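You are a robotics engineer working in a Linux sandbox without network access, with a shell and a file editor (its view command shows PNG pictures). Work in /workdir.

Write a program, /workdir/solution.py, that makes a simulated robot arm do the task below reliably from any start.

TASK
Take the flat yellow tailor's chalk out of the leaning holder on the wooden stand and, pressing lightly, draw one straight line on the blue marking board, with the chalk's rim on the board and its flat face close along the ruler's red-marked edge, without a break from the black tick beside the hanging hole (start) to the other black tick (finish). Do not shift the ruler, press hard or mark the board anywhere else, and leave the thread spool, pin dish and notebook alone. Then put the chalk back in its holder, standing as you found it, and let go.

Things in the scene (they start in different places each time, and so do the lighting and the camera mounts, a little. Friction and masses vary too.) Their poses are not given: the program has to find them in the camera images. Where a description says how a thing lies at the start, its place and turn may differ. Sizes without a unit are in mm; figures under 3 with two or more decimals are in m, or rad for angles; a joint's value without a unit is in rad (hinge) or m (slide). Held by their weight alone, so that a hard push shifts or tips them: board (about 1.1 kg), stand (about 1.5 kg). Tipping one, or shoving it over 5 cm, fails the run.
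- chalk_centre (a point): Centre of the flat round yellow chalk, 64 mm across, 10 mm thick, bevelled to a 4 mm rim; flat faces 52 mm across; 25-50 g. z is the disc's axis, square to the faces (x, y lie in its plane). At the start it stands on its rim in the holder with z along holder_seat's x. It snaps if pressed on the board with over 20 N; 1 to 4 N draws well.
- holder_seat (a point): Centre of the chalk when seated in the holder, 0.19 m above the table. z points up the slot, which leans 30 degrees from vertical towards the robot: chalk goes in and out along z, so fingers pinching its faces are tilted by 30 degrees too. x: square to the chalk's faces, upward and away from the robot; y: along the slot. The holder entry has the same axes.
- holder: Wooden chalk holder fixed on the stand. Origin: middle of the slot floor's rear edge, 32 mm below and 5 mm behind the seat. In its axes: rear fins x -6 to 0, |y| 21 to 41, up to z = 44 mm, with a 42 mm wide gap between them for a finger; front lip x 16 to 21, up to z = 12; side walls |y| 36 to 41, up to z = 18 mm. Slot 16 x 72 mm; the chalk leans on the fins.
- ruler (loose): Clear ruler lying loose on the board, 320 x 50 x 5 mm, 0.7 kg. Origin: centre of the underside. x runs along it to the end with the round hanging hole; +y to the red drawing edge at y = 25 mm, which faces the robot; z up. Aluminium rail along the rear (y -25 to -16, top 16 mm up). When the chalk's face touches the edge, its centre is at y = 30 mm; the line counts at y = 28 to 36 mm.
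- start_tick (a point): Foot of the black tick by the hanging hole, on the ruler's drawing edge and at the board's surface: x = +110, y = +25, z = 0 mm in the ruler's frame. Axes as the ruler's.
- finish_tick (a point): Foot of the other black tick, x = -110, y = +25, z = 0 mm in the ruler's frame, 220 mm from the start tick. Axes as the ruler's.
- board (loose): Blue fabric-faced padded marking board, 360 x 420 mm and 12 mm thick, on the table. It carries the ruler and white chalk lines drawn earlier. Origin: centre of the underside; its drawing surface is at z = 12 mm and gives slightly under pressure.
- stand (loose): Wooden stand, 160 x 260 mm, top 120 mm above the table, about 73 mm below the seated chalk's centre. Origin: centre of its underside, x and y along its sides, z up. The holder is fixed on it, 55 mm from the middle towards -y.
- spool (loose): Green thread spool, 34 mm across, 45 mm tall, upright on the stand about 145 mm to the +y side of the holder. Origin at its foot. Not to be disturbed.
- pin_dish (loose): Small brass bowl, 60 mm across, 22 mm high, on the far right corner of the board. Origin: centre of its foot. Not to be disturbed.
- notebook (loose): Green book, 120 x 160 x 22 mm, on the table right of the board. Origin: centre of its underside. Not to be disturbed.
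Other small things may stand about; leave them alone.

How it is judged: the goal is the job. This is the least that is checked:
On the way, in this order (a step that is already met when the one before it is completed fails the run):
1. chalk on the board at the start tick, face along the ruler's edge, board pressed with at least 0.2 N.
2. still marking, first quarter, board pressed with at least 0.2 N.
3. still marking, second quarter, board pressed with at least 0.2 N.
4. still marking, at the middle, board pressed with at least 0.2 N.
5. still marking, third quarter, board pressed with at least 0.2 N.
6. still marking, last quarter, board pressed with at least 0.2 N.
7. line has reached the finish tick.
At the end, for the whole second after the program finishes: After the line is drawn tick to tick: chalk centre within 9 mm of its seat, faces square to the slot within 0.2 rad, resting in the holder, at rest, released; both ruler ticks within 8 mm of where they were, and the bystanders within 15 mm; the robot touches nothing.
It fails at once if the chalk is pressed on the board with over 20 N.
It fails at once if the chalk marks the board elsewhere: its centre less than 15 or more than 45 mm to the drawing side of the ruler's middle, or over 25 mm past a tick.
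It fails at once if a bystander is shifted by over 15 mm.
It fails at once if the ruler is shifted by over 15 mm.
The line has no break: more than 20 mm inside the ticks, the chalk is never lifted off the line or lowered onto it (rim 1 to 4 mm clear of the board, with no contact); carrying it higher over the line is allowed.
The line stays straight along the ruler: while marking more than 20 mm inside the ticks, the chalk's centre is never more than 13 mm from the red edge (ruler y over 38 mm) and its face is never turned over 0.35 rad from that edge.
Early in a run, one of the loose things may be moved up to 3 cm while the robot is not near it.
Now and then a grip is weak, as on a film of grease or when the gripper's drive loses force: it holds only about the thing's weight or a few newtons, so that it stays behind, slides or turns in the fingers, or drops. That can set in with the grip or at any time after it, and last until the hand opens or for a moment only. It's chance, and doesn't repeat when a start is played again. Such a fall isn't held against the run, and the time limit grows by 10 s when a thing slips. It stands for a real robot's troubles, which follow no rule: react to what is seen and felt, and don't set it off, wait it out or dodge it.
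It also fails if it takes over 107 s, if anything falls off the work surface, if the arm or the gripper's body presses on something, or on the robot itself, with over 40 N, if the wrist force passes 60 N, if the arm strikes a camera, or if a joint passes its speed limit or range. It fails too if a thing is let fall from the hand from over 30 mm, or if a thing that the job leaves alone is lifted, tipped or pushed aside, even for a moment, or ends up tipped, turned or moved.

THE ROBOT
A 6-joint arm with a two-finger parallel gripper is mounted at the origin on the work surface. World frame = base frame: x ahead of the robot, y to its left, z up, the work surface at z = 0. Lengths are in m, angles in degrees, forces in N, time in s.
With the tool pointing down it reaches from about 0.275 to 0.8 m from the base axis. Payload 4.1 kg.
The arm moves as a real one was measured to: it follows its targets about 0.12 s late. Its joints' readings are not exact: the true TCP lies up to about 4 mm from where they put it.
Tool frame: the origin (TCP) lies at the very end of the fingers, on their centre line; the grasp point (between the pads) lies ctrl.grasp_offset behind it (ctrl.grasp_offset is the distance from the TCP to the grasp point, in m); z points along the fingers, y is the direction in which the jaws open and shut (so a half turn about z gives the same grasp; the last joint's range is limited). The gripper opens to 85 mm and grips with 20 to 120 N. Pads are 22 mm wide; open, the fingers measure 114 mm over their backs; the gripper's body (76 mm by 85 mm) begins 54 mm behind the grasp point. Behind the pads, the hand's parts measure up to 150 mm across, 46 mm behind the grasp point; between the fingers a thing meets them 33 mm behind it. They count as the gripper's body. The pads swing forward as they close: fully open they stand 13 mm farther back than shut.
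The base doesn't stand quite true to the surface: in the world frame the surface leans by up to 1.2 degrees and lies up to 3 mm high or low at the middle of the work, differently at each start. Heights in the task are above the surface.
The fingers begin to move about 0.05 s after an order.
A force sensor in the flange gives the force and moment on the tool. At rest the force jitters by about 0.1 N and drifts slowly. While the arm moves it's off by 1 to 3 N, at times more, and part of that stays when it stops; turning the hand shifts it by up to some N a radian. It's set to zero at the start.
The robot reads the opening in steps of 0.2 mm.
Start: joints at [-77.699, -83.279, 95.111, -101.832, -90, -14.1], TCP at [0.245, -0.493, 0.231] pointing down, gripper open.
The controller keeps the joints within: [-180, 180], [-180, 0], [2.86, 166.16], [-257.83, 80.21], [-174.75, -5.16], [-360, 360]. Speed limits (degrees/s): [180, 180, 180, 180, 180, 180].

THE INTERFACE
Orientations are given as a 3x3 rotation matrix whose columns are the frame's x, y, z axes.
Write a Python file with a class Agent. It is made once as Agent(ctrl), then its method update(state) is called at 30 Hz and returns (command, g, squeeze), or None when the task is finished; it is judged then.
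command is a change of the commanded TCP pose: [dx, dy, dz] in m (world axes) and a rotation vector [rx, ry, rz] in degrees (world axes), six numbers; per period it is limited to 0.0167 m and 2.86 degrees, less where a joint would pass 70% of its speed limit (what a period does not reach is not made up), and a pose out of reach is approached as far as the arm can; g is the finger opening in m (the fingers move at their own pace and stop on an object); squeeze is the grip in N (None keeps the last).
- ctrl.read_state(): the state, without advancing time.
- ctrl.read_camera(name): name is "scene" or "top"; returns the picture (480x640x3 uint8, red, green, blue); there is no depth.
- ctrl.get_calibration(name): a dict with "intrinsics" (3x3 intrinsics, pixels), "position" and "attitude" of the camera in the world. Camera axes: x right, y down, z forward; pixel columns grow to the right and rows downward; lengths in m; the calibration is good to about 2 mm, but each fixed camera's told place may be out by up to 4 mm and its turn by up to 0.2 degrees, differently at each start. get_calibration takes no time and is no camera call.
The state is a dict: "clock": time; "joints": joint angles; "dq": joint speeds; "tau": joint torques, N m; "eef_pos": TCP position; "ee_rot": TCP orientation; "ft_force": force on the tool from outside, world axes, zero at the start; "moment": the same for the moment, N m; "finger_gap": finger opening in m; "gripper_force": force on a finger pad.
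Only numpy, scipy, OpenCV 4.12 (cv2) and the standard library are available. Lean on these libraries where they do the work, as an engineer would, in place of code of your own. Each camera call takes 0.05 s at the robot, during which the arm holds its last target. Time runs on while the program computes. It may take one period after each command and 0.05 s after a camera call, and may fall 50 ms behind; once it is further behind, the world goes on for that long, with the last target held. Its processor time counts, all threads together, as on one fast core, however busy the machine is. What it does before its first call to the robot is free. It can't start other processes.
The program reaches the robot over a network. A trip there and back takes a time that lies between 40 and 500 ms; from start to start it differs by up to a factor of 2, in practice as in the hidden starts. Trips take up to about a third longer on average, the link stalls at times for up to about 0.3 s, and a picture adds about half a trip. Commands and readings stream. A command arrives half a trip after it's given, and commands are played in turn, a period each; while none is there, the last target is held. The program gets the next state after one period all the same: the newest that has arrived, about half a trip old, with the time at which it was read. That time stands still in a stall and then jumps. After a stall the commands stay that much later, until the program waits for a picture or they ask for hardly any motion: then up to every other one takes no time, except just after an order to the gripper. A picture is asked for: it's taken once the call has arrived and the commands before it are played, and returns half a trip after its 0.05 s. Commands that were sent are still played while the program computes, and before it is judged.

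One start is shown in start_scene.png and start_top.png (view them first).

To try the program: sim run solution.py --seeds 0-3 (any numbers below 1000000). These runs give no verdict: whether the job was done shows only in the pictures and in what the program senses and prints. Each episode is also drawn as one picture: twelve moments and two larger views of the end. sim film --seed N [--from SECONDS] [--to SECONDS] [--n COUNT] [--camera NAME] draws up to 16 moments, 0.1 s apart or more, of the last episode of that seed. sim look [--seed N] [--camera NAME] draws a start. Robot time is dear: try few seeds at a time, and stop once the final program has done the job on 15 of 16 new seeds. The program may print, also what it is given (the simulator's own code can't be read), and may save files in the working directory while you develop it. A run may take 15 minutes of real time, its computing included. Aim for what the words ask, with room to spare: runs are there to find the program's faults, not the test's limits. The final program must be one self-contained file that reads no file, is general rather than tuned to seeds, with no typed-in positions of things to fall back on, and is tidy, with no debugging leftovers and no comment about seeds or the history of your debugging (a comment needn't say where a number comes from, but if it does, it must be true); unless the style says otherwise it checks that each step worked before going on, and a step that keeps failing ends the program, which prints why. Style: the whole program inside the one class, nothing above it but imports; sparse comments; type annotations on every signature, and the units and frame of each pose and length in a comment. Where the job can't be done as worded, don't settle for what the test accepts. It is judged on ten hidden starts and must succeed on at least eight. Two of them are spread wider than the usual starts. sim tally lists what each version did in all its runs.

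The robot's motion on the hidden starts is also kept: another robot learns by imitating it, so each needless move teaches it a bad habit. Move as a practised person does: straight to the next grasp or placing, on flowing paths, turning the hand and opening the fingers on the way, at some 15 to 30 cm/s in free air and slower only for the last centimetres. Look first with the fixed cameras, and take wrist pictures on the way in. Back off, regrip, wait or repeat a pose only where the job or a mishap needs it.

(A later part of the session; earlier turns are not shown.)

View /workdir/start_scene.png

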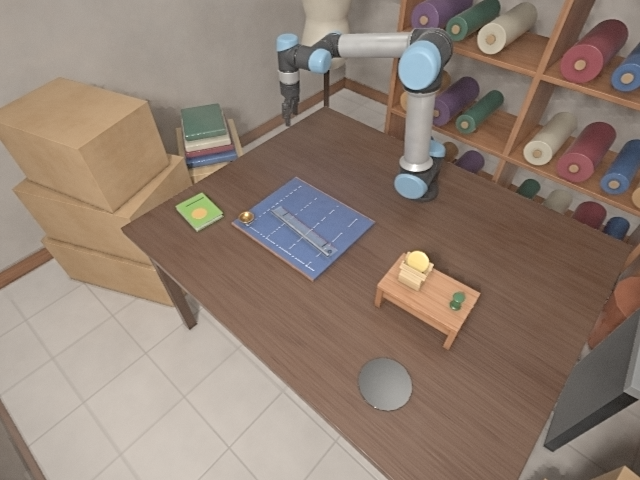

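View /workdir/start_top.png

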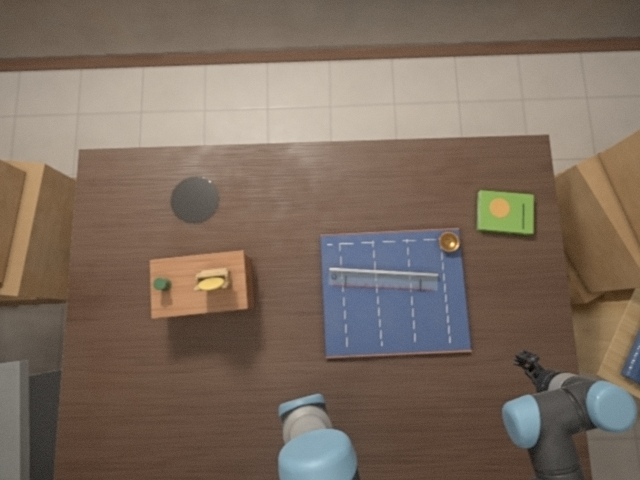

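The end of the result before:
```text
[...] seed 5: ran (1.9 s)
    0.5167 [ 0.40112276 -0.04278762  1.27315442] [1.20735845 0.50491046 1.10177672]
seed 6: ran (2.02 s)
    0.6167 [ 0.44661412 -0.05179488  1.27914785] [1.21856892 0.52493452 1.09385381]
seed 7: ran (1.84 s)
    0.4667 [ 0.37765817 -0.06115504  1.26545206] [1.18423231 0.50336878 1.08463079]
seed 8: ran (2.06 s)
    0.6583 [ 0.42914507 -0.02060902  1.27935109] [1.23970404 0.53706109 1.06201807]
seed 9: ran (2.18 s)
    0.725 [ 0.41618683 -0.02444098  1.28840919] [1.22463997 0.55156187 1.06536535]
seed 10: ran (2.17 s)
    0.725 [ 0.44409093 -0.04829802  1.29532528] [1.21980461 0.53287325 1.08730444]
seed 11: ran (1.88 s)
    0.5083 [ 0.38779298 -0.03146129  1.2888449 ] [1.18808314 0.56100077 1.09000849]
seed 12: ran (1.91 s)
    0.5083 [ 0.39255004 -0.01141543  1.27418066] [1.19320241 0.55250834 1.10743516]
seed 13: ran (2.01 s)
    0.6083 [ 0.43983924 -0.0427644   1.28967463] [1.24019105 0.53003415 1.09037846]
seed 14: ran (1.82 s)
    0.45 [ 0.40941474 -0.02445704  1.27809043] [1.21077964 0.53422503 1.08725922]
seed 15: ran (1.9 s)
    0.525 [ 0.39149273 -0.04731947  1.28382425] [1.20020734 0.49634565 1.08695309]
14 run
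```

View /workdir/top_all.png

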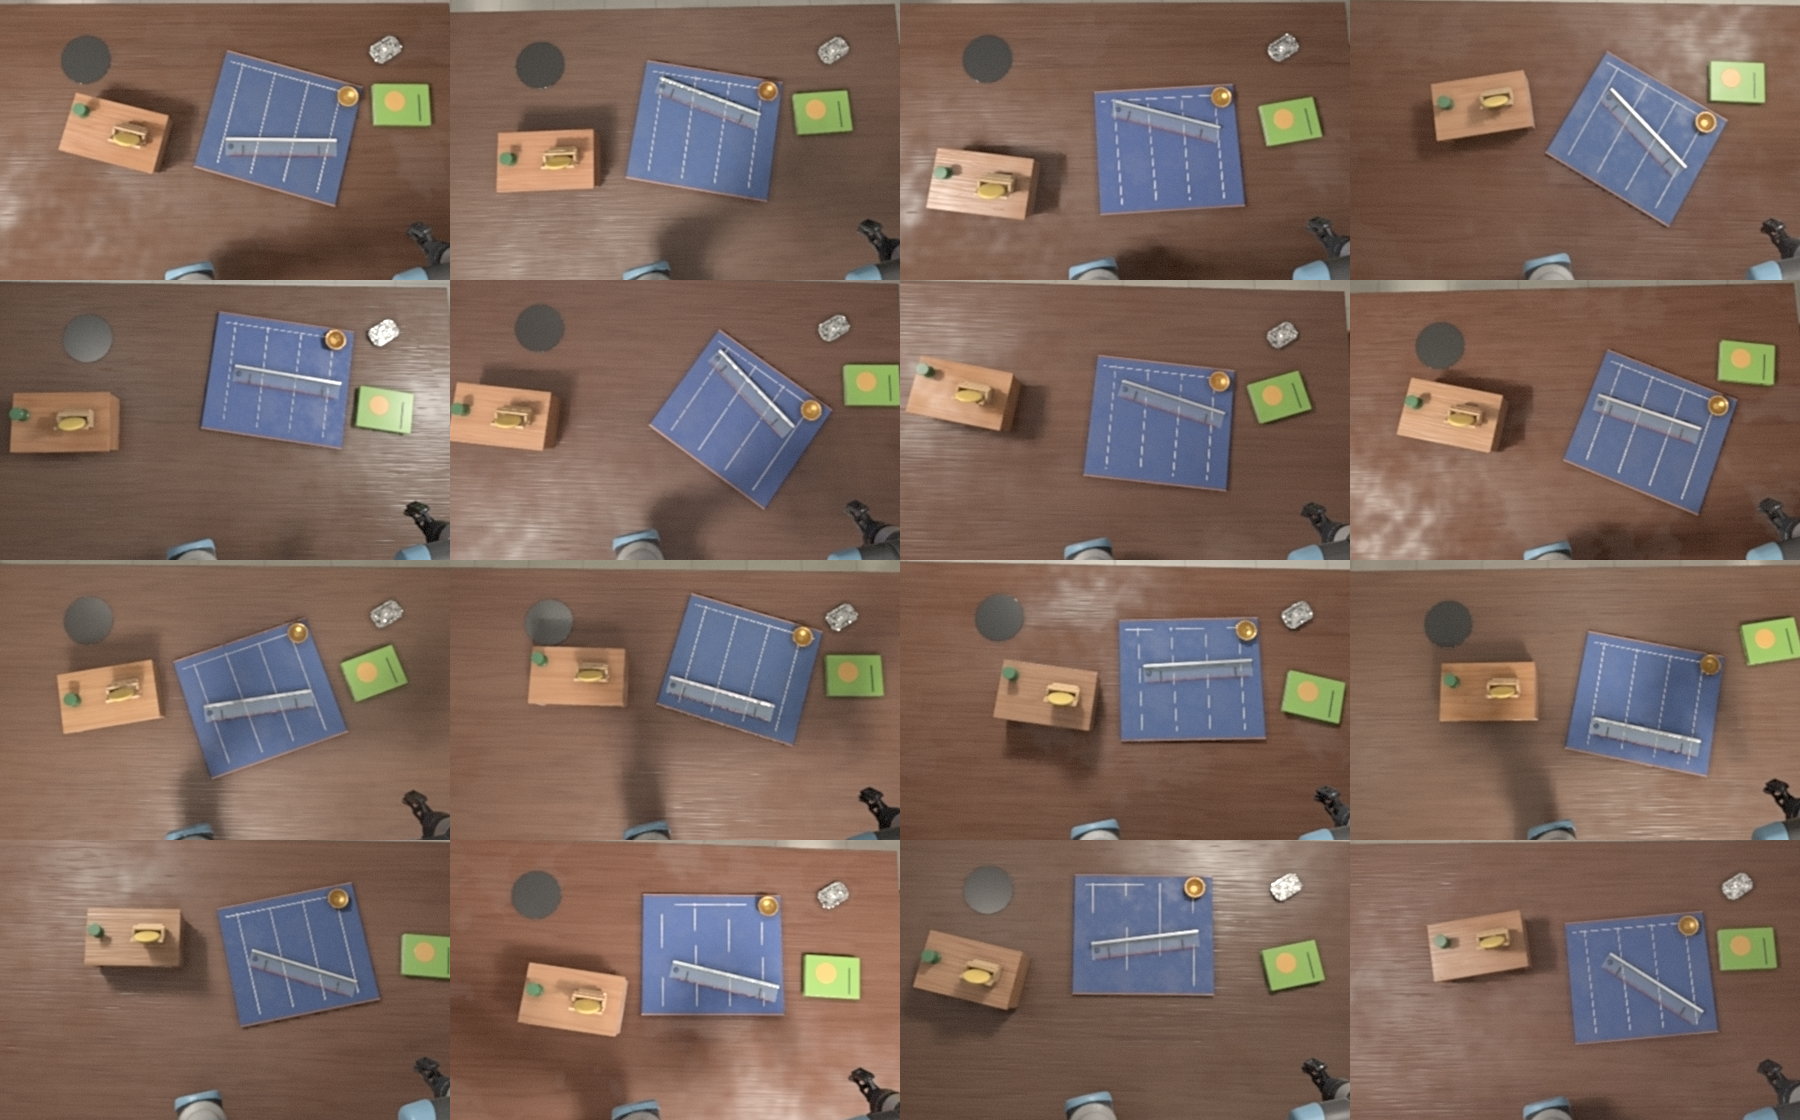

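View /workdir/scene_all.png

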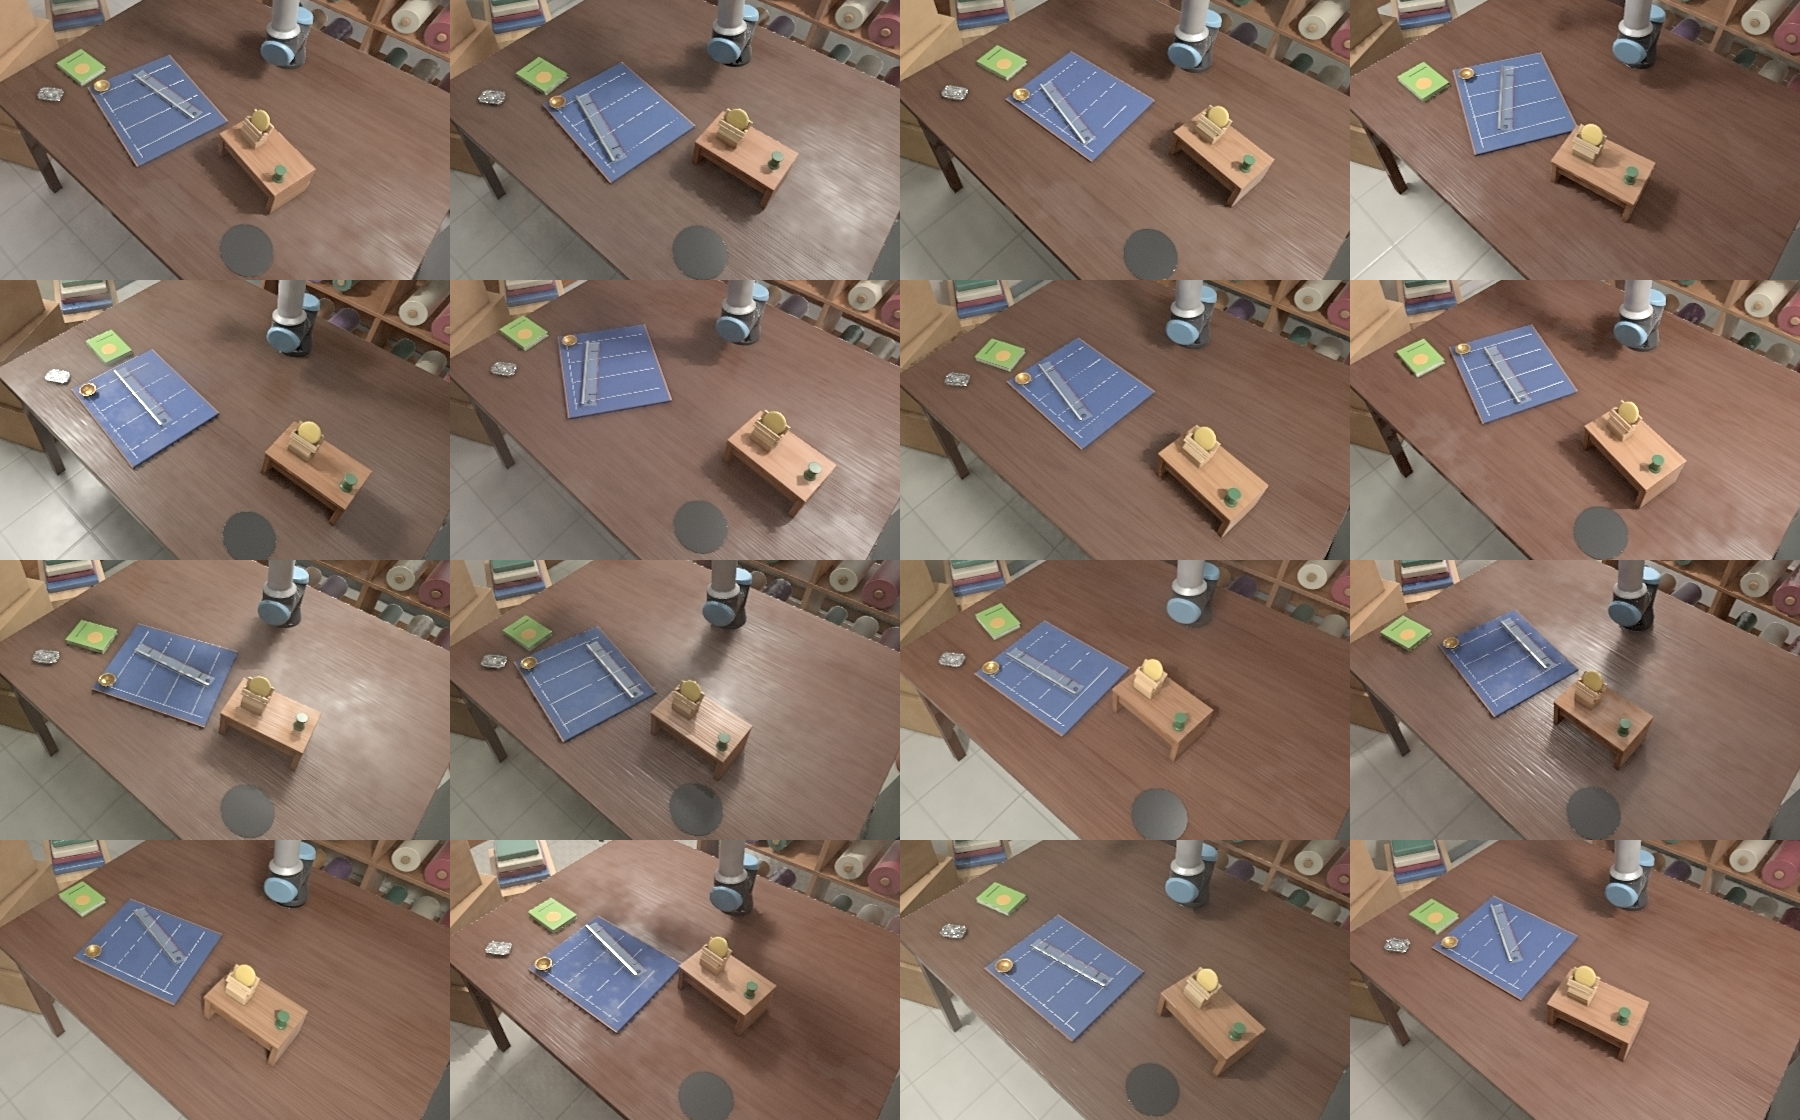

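```bash
cd /workdir; cat > m2.py <<'E'
import pickle,cv2,glob,numpy as np
D=[pickle.load(open(f,'rb')) for f in sorted(glob.glob('data/g*'))]
def proj(c,P):
    q=(np.atleast_2d(P)-c['position'])@c['attitude']; q=q@c['intrinsics'].T; return q[:,:2]/q[:,2:]
def ortho(d,n,z,x0,x1,y0,y1,r):
    X,Y=np.meshgrid(np.arange(x1,x0,-r),np.arange(y1,y0,-r),indexing='ij')
    p=proj(d[n+'_cal'],np.c_[X.ravel(),Y.ravel(),np.full(X.size,z)]).reshape(*X.shape,2).astype('f4')
    return cv2.remap(d[n][0],p,None,cv2.INTER_LINEAR),X,Y
T=[];U=[]
for d in D:
    m=1
    for n in ('top','scene'):
        o,X,Y=ortho(d,n,.193,.3,.8,0,.7,.002)
        o=o.astype('f4'); s=o.sum(2)+1
        yel=(o[...,1]-o[...,2])/s-1.0*np.abs(o[...,0]-o[...,1])/s
        m=m*np.clip(yel,0,1)
    m=cv2.blur(m,(9,9)); i=np.unravel_index(m.argmax(),m.shape); P=np.array([X[i],Y[i],.193]); print(P)
    row=[];r2=[]
    for n in ('top','scene'):
        u,v=proj(d[n+'_cal'],P)[0].astype(int)
        c=d[n][0][v-22:v+22,u-22:u+22]
        row.append(cv2.resize(c,None,fx=5,fy=5,interpolation=cv2.INTER_NEAREST)[...,::-1])
        o=c.astype('f4'); s=o.sum(2)+1
        yel=(o[...,1]-o[...,2])/s-1.0*(o[...,0]-o[...,1])/s
        r2.append(cv2.resize(np.clip(yel*1000+80,0,255).astype('u1'),None,fx=5,fy=5,interpolation=cv2.INTER_NEAREST))
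    T.append(np.hstack(row));U.append(np.hstack(r2))
cv2.imwrite('a.png',np.vstack([np.hstack(T[i:i+4]) for i in range(0,16,4)]))
cv2.imwrite('b.png',np.vstack([np.hstack(U[i:i+4]) for i in range(0,16,4)]))
E
python3 m2.py
```

View /workdir/a.png

View /workdir/b.png

```text
[0.508 0.202 0.193]
[0.454 0.264 0.193]
[0.374 0.292 0.193]
[0.59  0.184 0.193]
[0.49  0.342 0.193]
[0.474 0.376 0.193]
[0.56  0.352 0.193]
[0.52  0.264 0.193]
[0.526 0.216 0.193]
[0.572 0.2   0.193]
[0.502 0.138 0.193]
[0.522 0.166 0.193]
[0.594 0.178 0.193]
[0.428 0.162 0.193]
[0.488 0.326 0.193]
[0.608 0.18  0.193]
```

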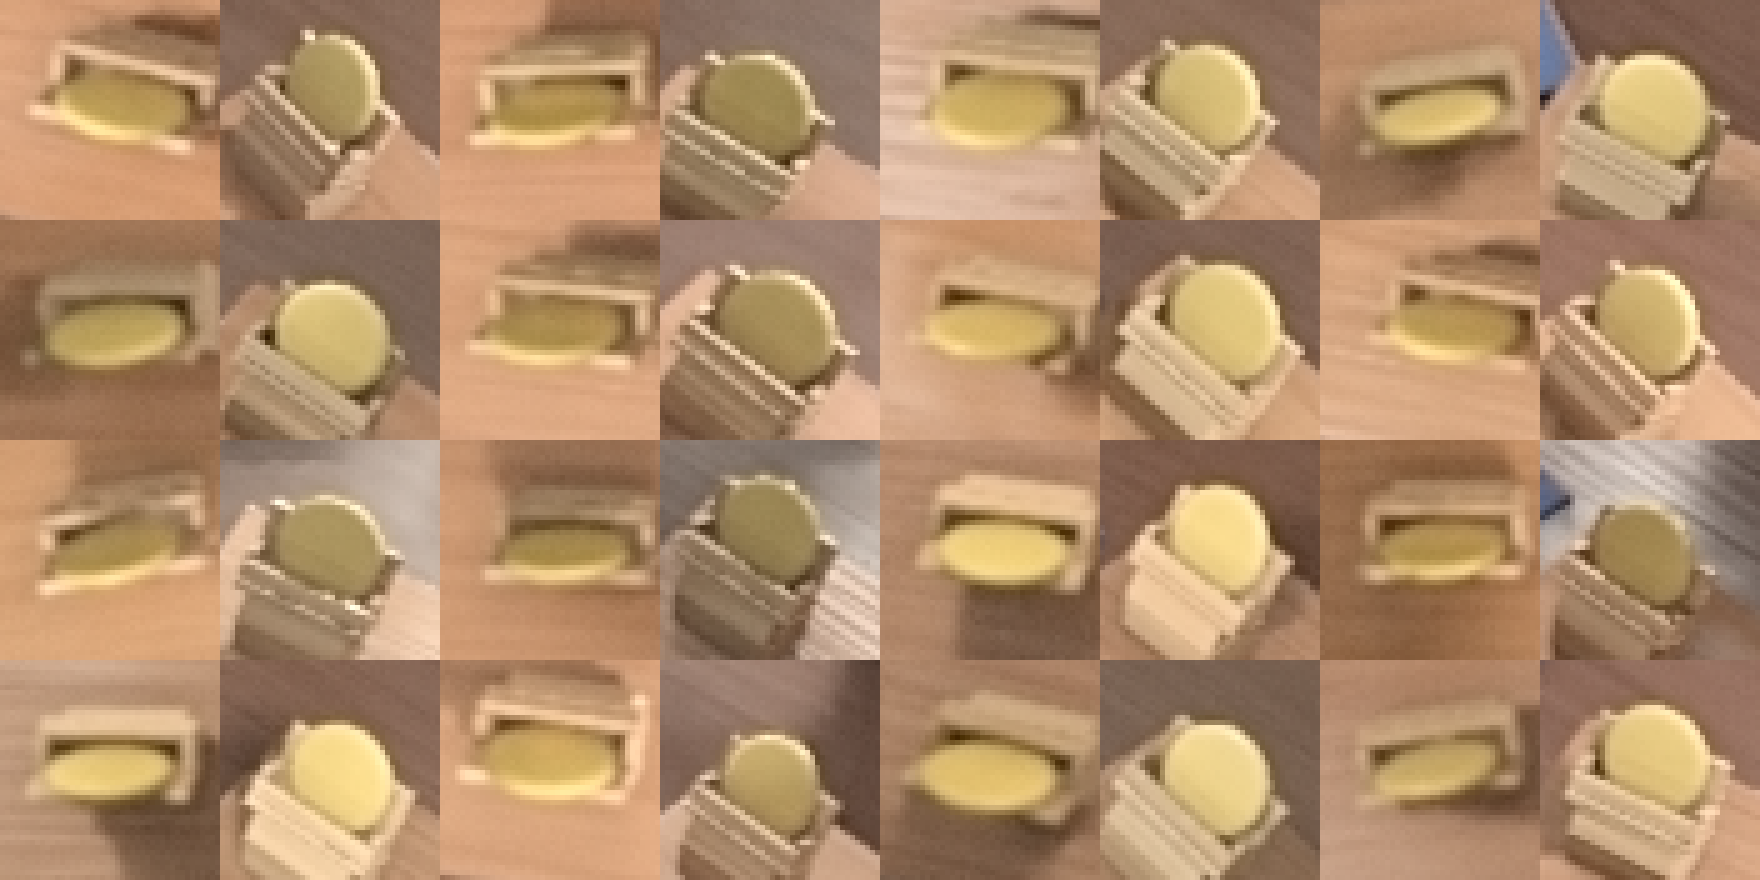

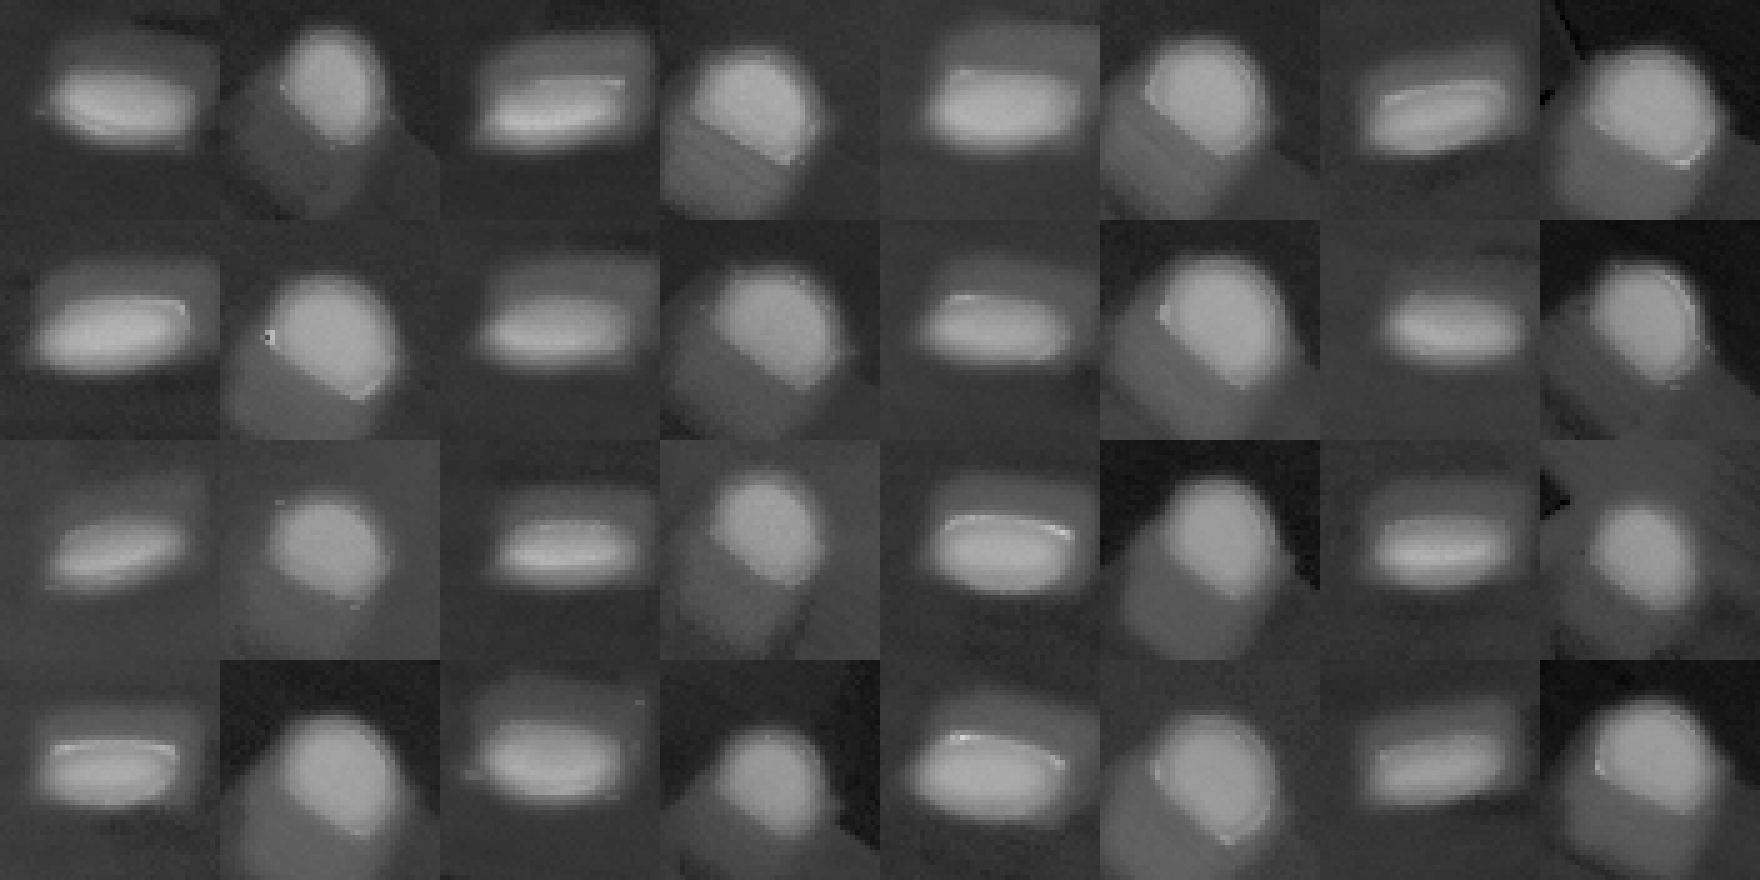

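```bash
cd /workdir; cat > m3.py <<'E'
import pickle,cv2,glob,numpy as np
D=[pickle.load(open(f,'rb')) for f in sorted(glob.glob('data/g*'))]
def proj(c,P):
    q=(np.atleast_2d(P)-c['position'])@c['attitude']; q=q@c['intrinsics'].T; return q[:,:2]/q[:,2:]
def back(c,uv,z):
    r=np.c_[uv,np.ones(len(uv))]@np.linalg.inv(c['intrinsics']).T@c['attitude'].T
    return c['position']+r*((z-c['position'][2])/r[:,2])[:,None]
T=[]
for d in D:
    im=d['top'][0].astype('f4'); b=(im[...,2]-im[...,0])/(im.sum(2)+1)
    m=(b>0.05).astype('u1')
    m=cv2.morphologyEx(m,cv2.MORPH_CLOSE,np.ones((7,7)))
    cs,_=cv2.findContours(m,cv2.RETR_EXTERNAL,cv2.CHAIN_APPROX_NONE)
    c=max(cs,key=cv2.contourArea); h=np.zeros_like(m); cv2.fillConvexPoly(h,cv2.convexHull(c),1); h=cv2.erode(h,np.ones((5,5)))
    lv=np.median(b[h>0])
    r=((b<lv*.7)&(b>-0.03)&(h>0)).astype('u1'); r=cv2.morphologyEx(r,cv2.MORPH_OPEN,np.ones((7,7)))
    c=max(cv2.findContours(r,cv2.RETR_EXTERNAL,cv2.CHAIN_APPROX_NONE)[0],key=cv2.contourArea)
    P=back(d['top_cal'],c[:,0],.017)[:,:2]
    (cx,cy),(w,hh),a=cv2.minAreaRect((P*1000).astype('f4'))
    if w<hh:a+=90
    a=np.radians(a%180); print(lv,cx,cy,w,hh,np.degrees(a))
    R=np.array([[np.cos(a),-np.sin(a)],[np.sin(a),np.cos(a)]])
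    X,Y=np.meshgrid(np.arange(.18,-.18,-.0008),np.arange(-.045,.045,.0008))
    W=np.c_[X.ravel(),Y.ravel()]@R.T+[cx/1e3,cy/1e3]
    row=[]
    for n in ('top','scene'):
        p=proj(d[n+'_cal'],np.c_[W,np.full(len(W),.017)]).reshape(*X.shape,2).astype('f4')
        row.append(cv2.remap(d[n][0],p,None,cv2.INTER_CUBIC)[...,::-1])
    T.append(np.hstack(row))
cv2.imwrite('a.png',np.vstack([np.hstack(T[i:i+2]) for i in range(0,16,2)]))
E
python3 m3.py
```

View /workdir/a.png

```text
0.125 503.1927490234375 -205.35397338867188 331.4637756347656 62.089298248291016 88.96180725097656
0.13559322 631.2687377929688 -136.19923400878906 327.112060546875 70.98989868164062 68.79843139648438
0.14728682 569.10009765625 -165.7486572265625 331.08734130859375 71.9653549194336 72.94120788574219
0.11989796 536.5999755859375 -216.77566528320312 334.359375 78.5346450805664 44.15010452270508
0.13917525 636.0669555664062 -230.06968688964844 319.33648681640625 64.70033264160156 80.77991485595703
0.13661203 580.7613525390625 -280.4767761230469 330.9017028808594 76.14305114746094 45.12992858886719
0.13946587 574.693603515625 -186.9361572265625 323.34088134765625 67.25840759277344 72.59514617919922
0.11764706 530.0188598632812 -252.6213836669922 326.7825012207031 70.5256576538086 69.46151733398438
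0.13043478 512.4548950195312 -152.13758850097656 62.87784194946289 331.0422058105469 99.37564754486084
0.12693499 536.0742797851562 -158.21966552734375 324.28033447265625 66.9856948852539 75.9073715209961
0.1341108 617.60400390625 -235.42047119140625 61.96195602416992 320.56573486328125 94.80295658111572
0.13649851 412.1509094238281 -225.83285522460938 326.5186767578125 64.70932006835938 77.63133239746094
0.14089347 526.2355346679688 -248.09657287597656 335.4659118652344 68.80380249023438 74.38426971435547
0.1438515 517.3529663085938 -203.99253845214844 325.07342529296875 67.62486267089844 77.27205657958984
0.12021858 606.7528686523438 -106.23965454101562 66.84414672851562 325.55267333984375 97.83513259887695
0.13099042 486.84332275390625 -266.0010986328125 317.8116149902344 73.6498031616211 56.617584228515625
```

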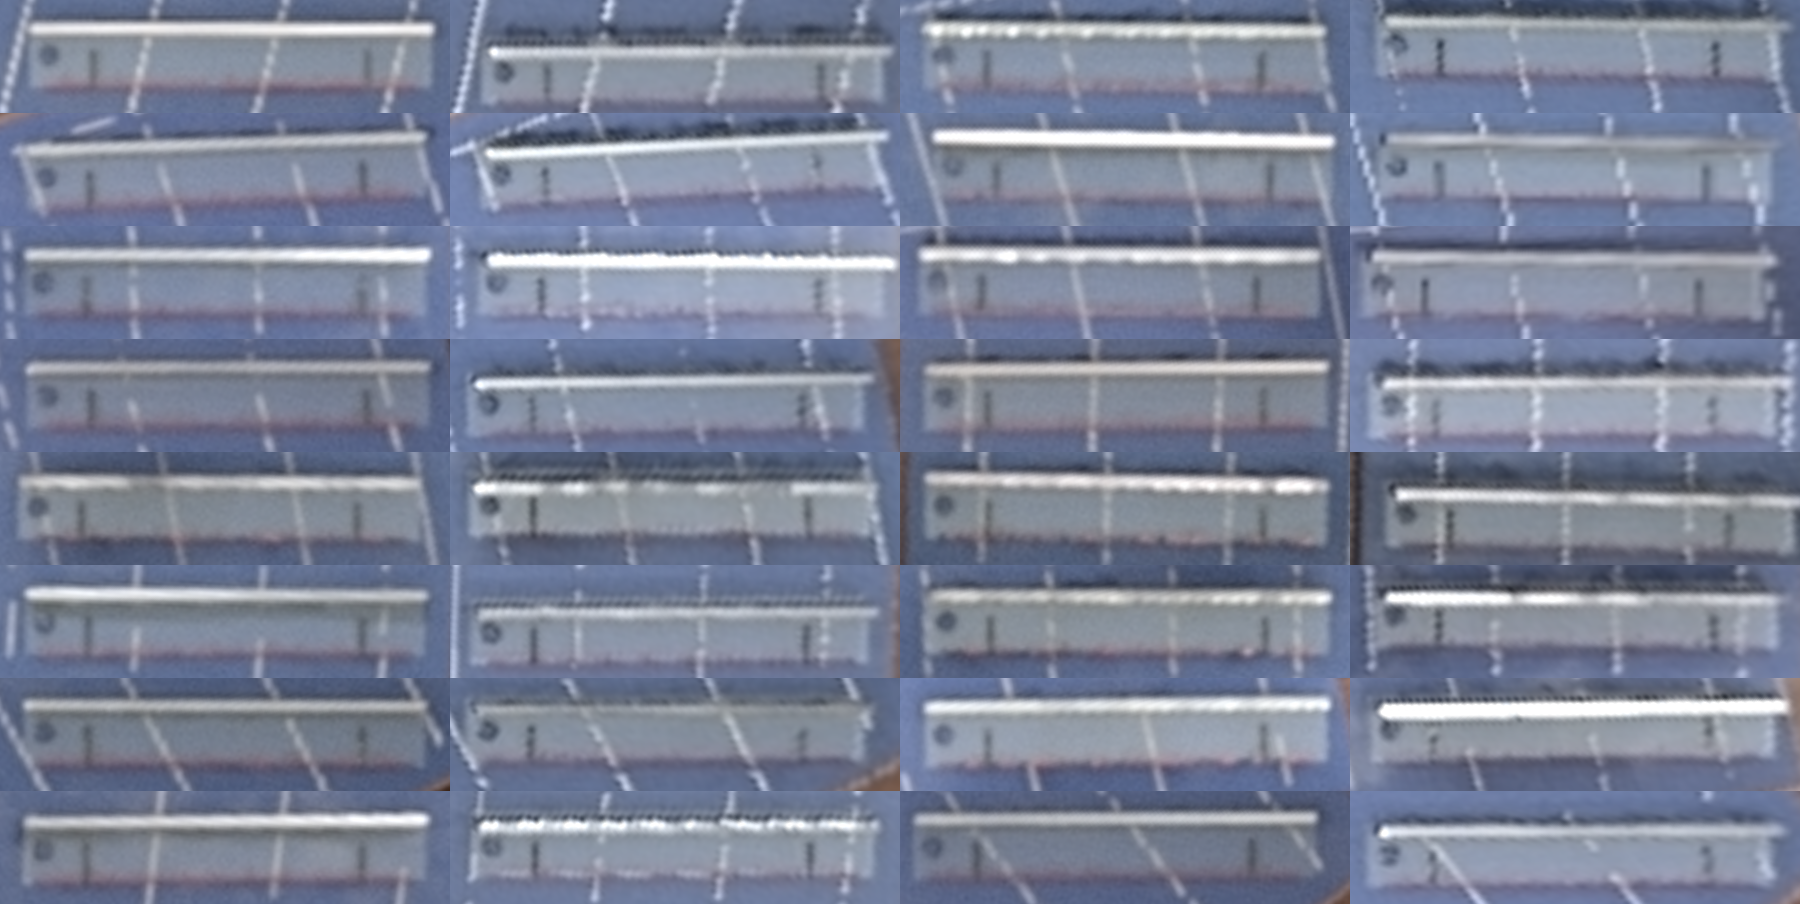

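```bash
cd /workdir; cat > per.py <<'E'
import itertools
from collections.abc import Callable, Generator, Iterator
import cv2
import numpy as np
from scipy.optimize import least_squares
from scipy.spatial.transform import Rotation

class Per:
    CAMERAS = ("top", "scene")
    SEAT_Z=0.193; STAND_Z=0.12; BOARD_Z=0.012; RULER_Z=0.017; TICK_X=0.11; RED_Y=0.024
    LEAN=np.radians(30)
    def project(self, cam, points):
        k, pos, rot = cam
        q = (points - pos) @ rot @ k.T
        return q[..., :2] / q[..., 2:]
    def unproject(self, cam, pixels, z):
        k, pos, rot = cam
        rays = np.insert(pixels, 2, 1.0, axis=-1) @ np.linalg.inv(k).T @ rot.T
        return pos + rays * (z - pos[2]) / rays[..., 2:]
    @staticmethod
    def sample(image, pixels):
        return cv2.remap(image, pixels.astype(np.float32), None, cv2.INTER_LINEAR, borderMode=cv2.BORDER_REPLICATE)
    @staticmethod
    def place(pose, points):
        x, y, yaw = np.moveaxis(np.asarray(pose), -1, 0)[..., None]
        c, s = np.cos(yaw), np.sin(yaw)
        px, py, pz = points.T
        return np.stack([x + c * px - s * py, y + s * px + c * py, pz + 0 * x], -1)
    @staticmethod
    def search(score, guess, steps, counts, levels):
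        best, steps = np.array(guess, float), np.array(steps, float)
        for _ in range(levels):
            trials = best + steps * np.array(list(itertools.product(*[range(-n, n + 1) for n in counts])))
            values = score(trials)
            best, steps, counts = trials[values.argmax()], steps / 2, [min(n,1) for n in counts]
        return best, float(values.max())
    @staticmethod
    def yellowness(image):
        r, g, b = cv2.split(image)
        return (g - b - np.abs(r - g)) / (r + g + b + 30)
    def holder_axes(self, yaw):
        return Rotation.from_euler("ZY", [yaw, -self.LEAN]).as_matrix()

    def rough_chalk(self, images):
        grid = np.stack(np.meshgrid(np.arange(0.2, 0.85, 0.004), np.arange(-0.15, 0.7, 0.004), [self.SEAT_Z]), -1)[:, :, 0]
        both = np.minimum(*[self.yellowness(self.sample(images[n], self.project(self.cams[n], grid))) for n in self.CAMERAS])
        _, peak, _, (col, row) = cv2.minMaxLoc(cv2.blur(both, (5, 9)))
        return grid[row, col], peak

    def fit_stand(self, name, image, guess, counts):
        cam=self.cams[name]
        along = np.linspace(-0.9, 0.9, 12)
        sides = [np.c_[np.full(12, s * 0.08), along * 0.13] for s in (-1, 1)] + [np.c_[along * 0.08, np.full(12, s * 0.13)] for s in (-1, 1)]
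        edge = np.insert(np.vstack(sides), 2, self.STAND_Z, axis=1)
        out = np.repeat([[-1, 0, 0], [1, 0, 0], [0, -1, 0], [0, 1, 0]], 12, axis=0) * 0.003
        def score(poses):
            inner, outer = (self.sample(image, self.project(cam, self.place(poses, edge + s * out))) for s in (-1, 1))
            step = (inner - outer) @ np.float32([1.0, 0.0, -0.5])
            return np.tanh(step / 40).mean(1)
        return self.search(score, guess, (0.004, 0.004, 0.035), counts, 5)

    def silhouette(self, cam, centre, axis):
        u = np.cross(axis, [0.6, 0.8, 0.01]); u /= np.linalg.norm(u)
        t = np.linspace(0, 2 * np.pi, 72, endpoint=False)
        ring = np.outer(np.cos(t), u) + np.outer(np.sin(t), np.cross(axis, u))
        body = centre + np.vstack([r * ring + h * axis for r, h in ((0.032, 0.002), (0.032, -0.002), (0.026, 0.005), (0.026, -0.005))])
        pixels = self.project(cam, body)
        hull = cv2.convexHull(pixels.astype(np.float32), returnPoints=False)[:, 0]
        hull = np.append(hull, hull[0])
        arc = np.r_[0, np.cumsum(np.linalg.norm(np.diff(pixels[hull], axis=0), axis=1))]
        at = np.linspace(0, arc[-1], 60, endpoint=False)
        points = np.stack([np.interp(at, arc, c) for c in body[hull].T], 1)
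        pixels = self.project(cam, points)
        tangent = np.roll(pixels, -1, 0) - np.roll(pixels, 1, 0)
        normals = tangent[:, ::-1] * [1, -1] / np.linalg.norm(tangent, axis=1)[:, None]
        return points, pixels, normals

    def fit_chalk(self, name, image, centre, axis, visible, reach):
        cam=self.cams[name]
        points, pixels, normals = self.silhouette(cam, centre, axis)
        keep = visible(points - centre)
        pixels, normals = pixels[keep], normals[keep]
        def score(shifts):
            at = pixels + shifts[:, None]
            near = self.sample(image, at - 0.7 * normals) - self.sample(image, at + 0.7 * normals)
            yellow = [self.yellowness(self.sample(image, at + s * normals)) for s in (-2, 2)]
            return (np.tanh((yellow[0] - yellow[1]) / 0.08) + 0.5*np.tanh(near.mean(2) / 40)).mean(1)
        shift, value = self.search(score, (0, 0), (1, 1), (reach, reach), 5)
        return self.project(cam, centre) + shift, value

    def rough_ruler(self, image):
        r, g, b = cv2.split(image)
        blue = (b - r) / (r + g + b + 1)
        mask = cv2.morphologyEx((blue > 0.05).astype(np.uint8), cv2.MORPH_CLOSE, np.ones((7, 7)))
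        outline = max(cv2.findContours(mask, cv2.RETR_EXTERNAL, cv2.CHAIN_APPROX_SIMPLE)[0], key=cv2.contourArea)
        board = cv2.erode(cv2.fillConvexPoly(np.zeros_like(mask), cv2.convexHull(outline), 1), np.ones((5, 5))) > 0
        pale = board & (blue < 0.7 * np.median(blue[board])) & (blue > -0.03)
        pale = cv2.morphologyEx(pale.astype(np.uint8), cv2.MORPH_OPEN, np.ones((7, 7)))
        _, labels, stats, _ = cv2.connectedComponentsWithStats(pale)
        pixels = np.argwhere(labels == 1 + stats[1:, cv2.CC_STAT_AREA].argmax())[:, ::-1].astype(float)
        points = self.unproject(self.cams["top"], pixels, self.RULER_Z)[:, :2]
        along = np.linalg.eigh(np.cov(points.T))[1][:, 1]
        centre=points.mean(0)
        if along[1]*centre[0]-along[0]*centre[1]<0: along=-along
        return np.r_[centre, np.arctan2(along[1], along[0])]

    def strip(self, name, image, pose, xs, ys):
        points = np.stack(np.meshgrid(xs, ys, [self.RULER_Z]), -1).reshape(-1, 3)
        return self.sample(image, self.project(self.cams[name], self.place(pose, points)).reshape(len(ys), len(xs), 2))
E
cat > t1.py <<'E'
import pickle,glob,time
from per import *
D=[pickle.load(open(f,'rb')) for f in sorted(glob.glob('data/g*'))]
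T=[];prof={'top':[],'scene':[]}
for d in D:
    p=Per(); p.cams={n:(d[n+'_cal']['intrinsics'],d[n+'_cal']['position'],d[n+'_cal']['attitude']) for n in p.CAMERAS}
    ims={n:d[n][0].astype('f4') for n in p.CAMERAS}
    t=time.process_time()
    c,pk=p.rough_chalk(ims)
    st,v=p.fit_stand('top',ims['top'],(c[0]+0.01,c[1]+.055,0),(10,5,12))
    s2,v2=p.fit_stand('scene',ims['scene'],st,(4,4,1))
    ax=p.holder_axes(st[2]); row=[];o=[]
    for n,s in zip(p.CAMERAS,(st,s2)):
        px,vv=p.fit_chalk(n,ims[n],c,ax[:,0],lambda q:q@ax[:,2]>-0.014,6)
        w=p.unproject(p.cams[n],px,p.SEAT_Z); l=Rotation.from_euler('z',-s[2]).apply(w-[s[0],s[1],0]); o+=[l[0]*1e3,l[1]*1e3,vv]
        u,v_=px.astype(int); im=cv2.resize(d[n][0][v_-22:v_+22,u-22:u+22,::-1],None,fx=5,fy=5,interpolation=cv2.INTER_CUBIC)
        for q in p.silhouette(p.cams[n],w,ax[:,0])[1][::2]: cv2.circle(im,tuple(np.round((q-[u-22,v_-22]+.5)*5-.5).astype(int)),1,(255,0,0),-1)
        row.append(im)
    T.append(np.hstack(row))
    print(np.round([pk,v,v2,np.degrees(st[2]),np.degrees(s2[2]),*(s2-st)[:2]*1e3,*o,time.process_time()-t],2).tolist(), p.rough_ruler(ims['top']).round(3))
cv2.imwrite('a.png',np.vstack([np.hstack(T[i:i+4]) for i in range(0,16,4)]))
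E
OMP_NUM_THREADS=1 python3 t1.py
```

View /workdir/a.png

```text
[0.06, 0.74, 0.58, -14.16, -13.66, -16.0, -5.0, -12.54, -56.99, 0.91, -15.78, -61.45, 1.02, 0.06] [ 0.504 -0.208  1.549]
[0.07, 0.79, 0.68, 1.25, 1.25, 5.75, -7.25, -10.1, -51.66, 0.81, -13.76, -54.85, 0.96, 0.06] [ 0.63  -0.138  1.192]
[0.08, 0.75, 0.58, -7.77, -6.89, -6.5, -7.0, -11.16, -54.3, 0.75, -18.29, -55.83, 1.07, 0.05] [ 0.568 -0.166  1.301]
[0.07, 0.63, 0.71, 9.65, 10.28, 0.75, -0.25, -12.68, -54.47, 0.89, -16.72, -55.71, 1.09, 0.04] [ 0.535 -0.222  0.762]
[0.08, 0.55, 0.63, 1.38, 0.75, 6.0, 1.0, -13.61, -53.36, 0.99, -15.51, -55.1, 1.05, 0.05] [ 0.636 -0.236  1.403]
[0.06, 0.74, 0.73, -4.76, -4.26, -2.75, 1.25, -10.15, -52.79, 0.72, -15.2, -55.23, 0.97, 0.05] [ 0.583 -0.279  0.785]
[0.07, 0.61, 0.64, -10.28, -10.03, -10.0, 2.0, -10.69, -53.81, 0.87, -14.32, -56.89, 1.05, 0.05] [ 0.574 -0.191  1.268]
[0.06, 0.76, 0.64, -12.28, -12.03, -3.5, 3.75, -10.98, -50.47, 0.76, -16.38, -54.57, 1.13, 0.04] [ 0.529 -0.255  1.22 ]
[0.06, 0.78, 0.62, 10.03, 10.4, 2.25, -2.0, -10.87, -52.33, 0.72, -15.27, -54.18, 0.8, 0.05] [ 0.512 -0.151  1.725]
[0.06, 0.66, 0.61, -0.75, -0.25, -7.0, -4.25, -10.47, -52.81, 0.86, -15.01, -55.62, 0.8, 0.04] [ 0.535 -0.16   1.307]
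[0.07, 0.61, 0.55, -6.14, -5.64, -9.0, 0.5, -13.15, -55.77, 0.93, -18.06, -60.8, 1.08, 0.05] [ 0.617 -0.236  1.646]
[0.06, 0.68, 0.46, 0.25, 0.0, 6.75, 1.0, -12.61, -52.9, 0.85, -14.34, -55.39, 0.64, 0.05] [ 0.412 -0.228  1.355]
[0.07, 0.56, 0.53, 0.38, -0.25, 0.25, 3.5, -13.16, -53.0, 0.9, -15.49, -57.41, 1.03, 0.05] [ 0.527 -0.249  1.302]
[0.07, 0.69, 0.69, -7.27, -6.52, 6.25, 0.75, -11.51, -55.77, 0.87, -17.01, -58.18, 1.0, 0.04] [ 0.519 -0.204  1.362]
[0.07, 0.58, 0.54, -12.53, -12.28, 8.25, 1.75, -12.53, -51.76, 0.94, -17.0, -55.68, 0.97, 0.05] [ 0.606 -0.106  1.716]
[0.06, 0.62, 0.61, 9.15, 9.15, -7.75, -2.25, -10.57, -55.26, 0.89, -15.29, -57.55, 1.09, 0.05] [ 0.488 -0.267  0.992]
```

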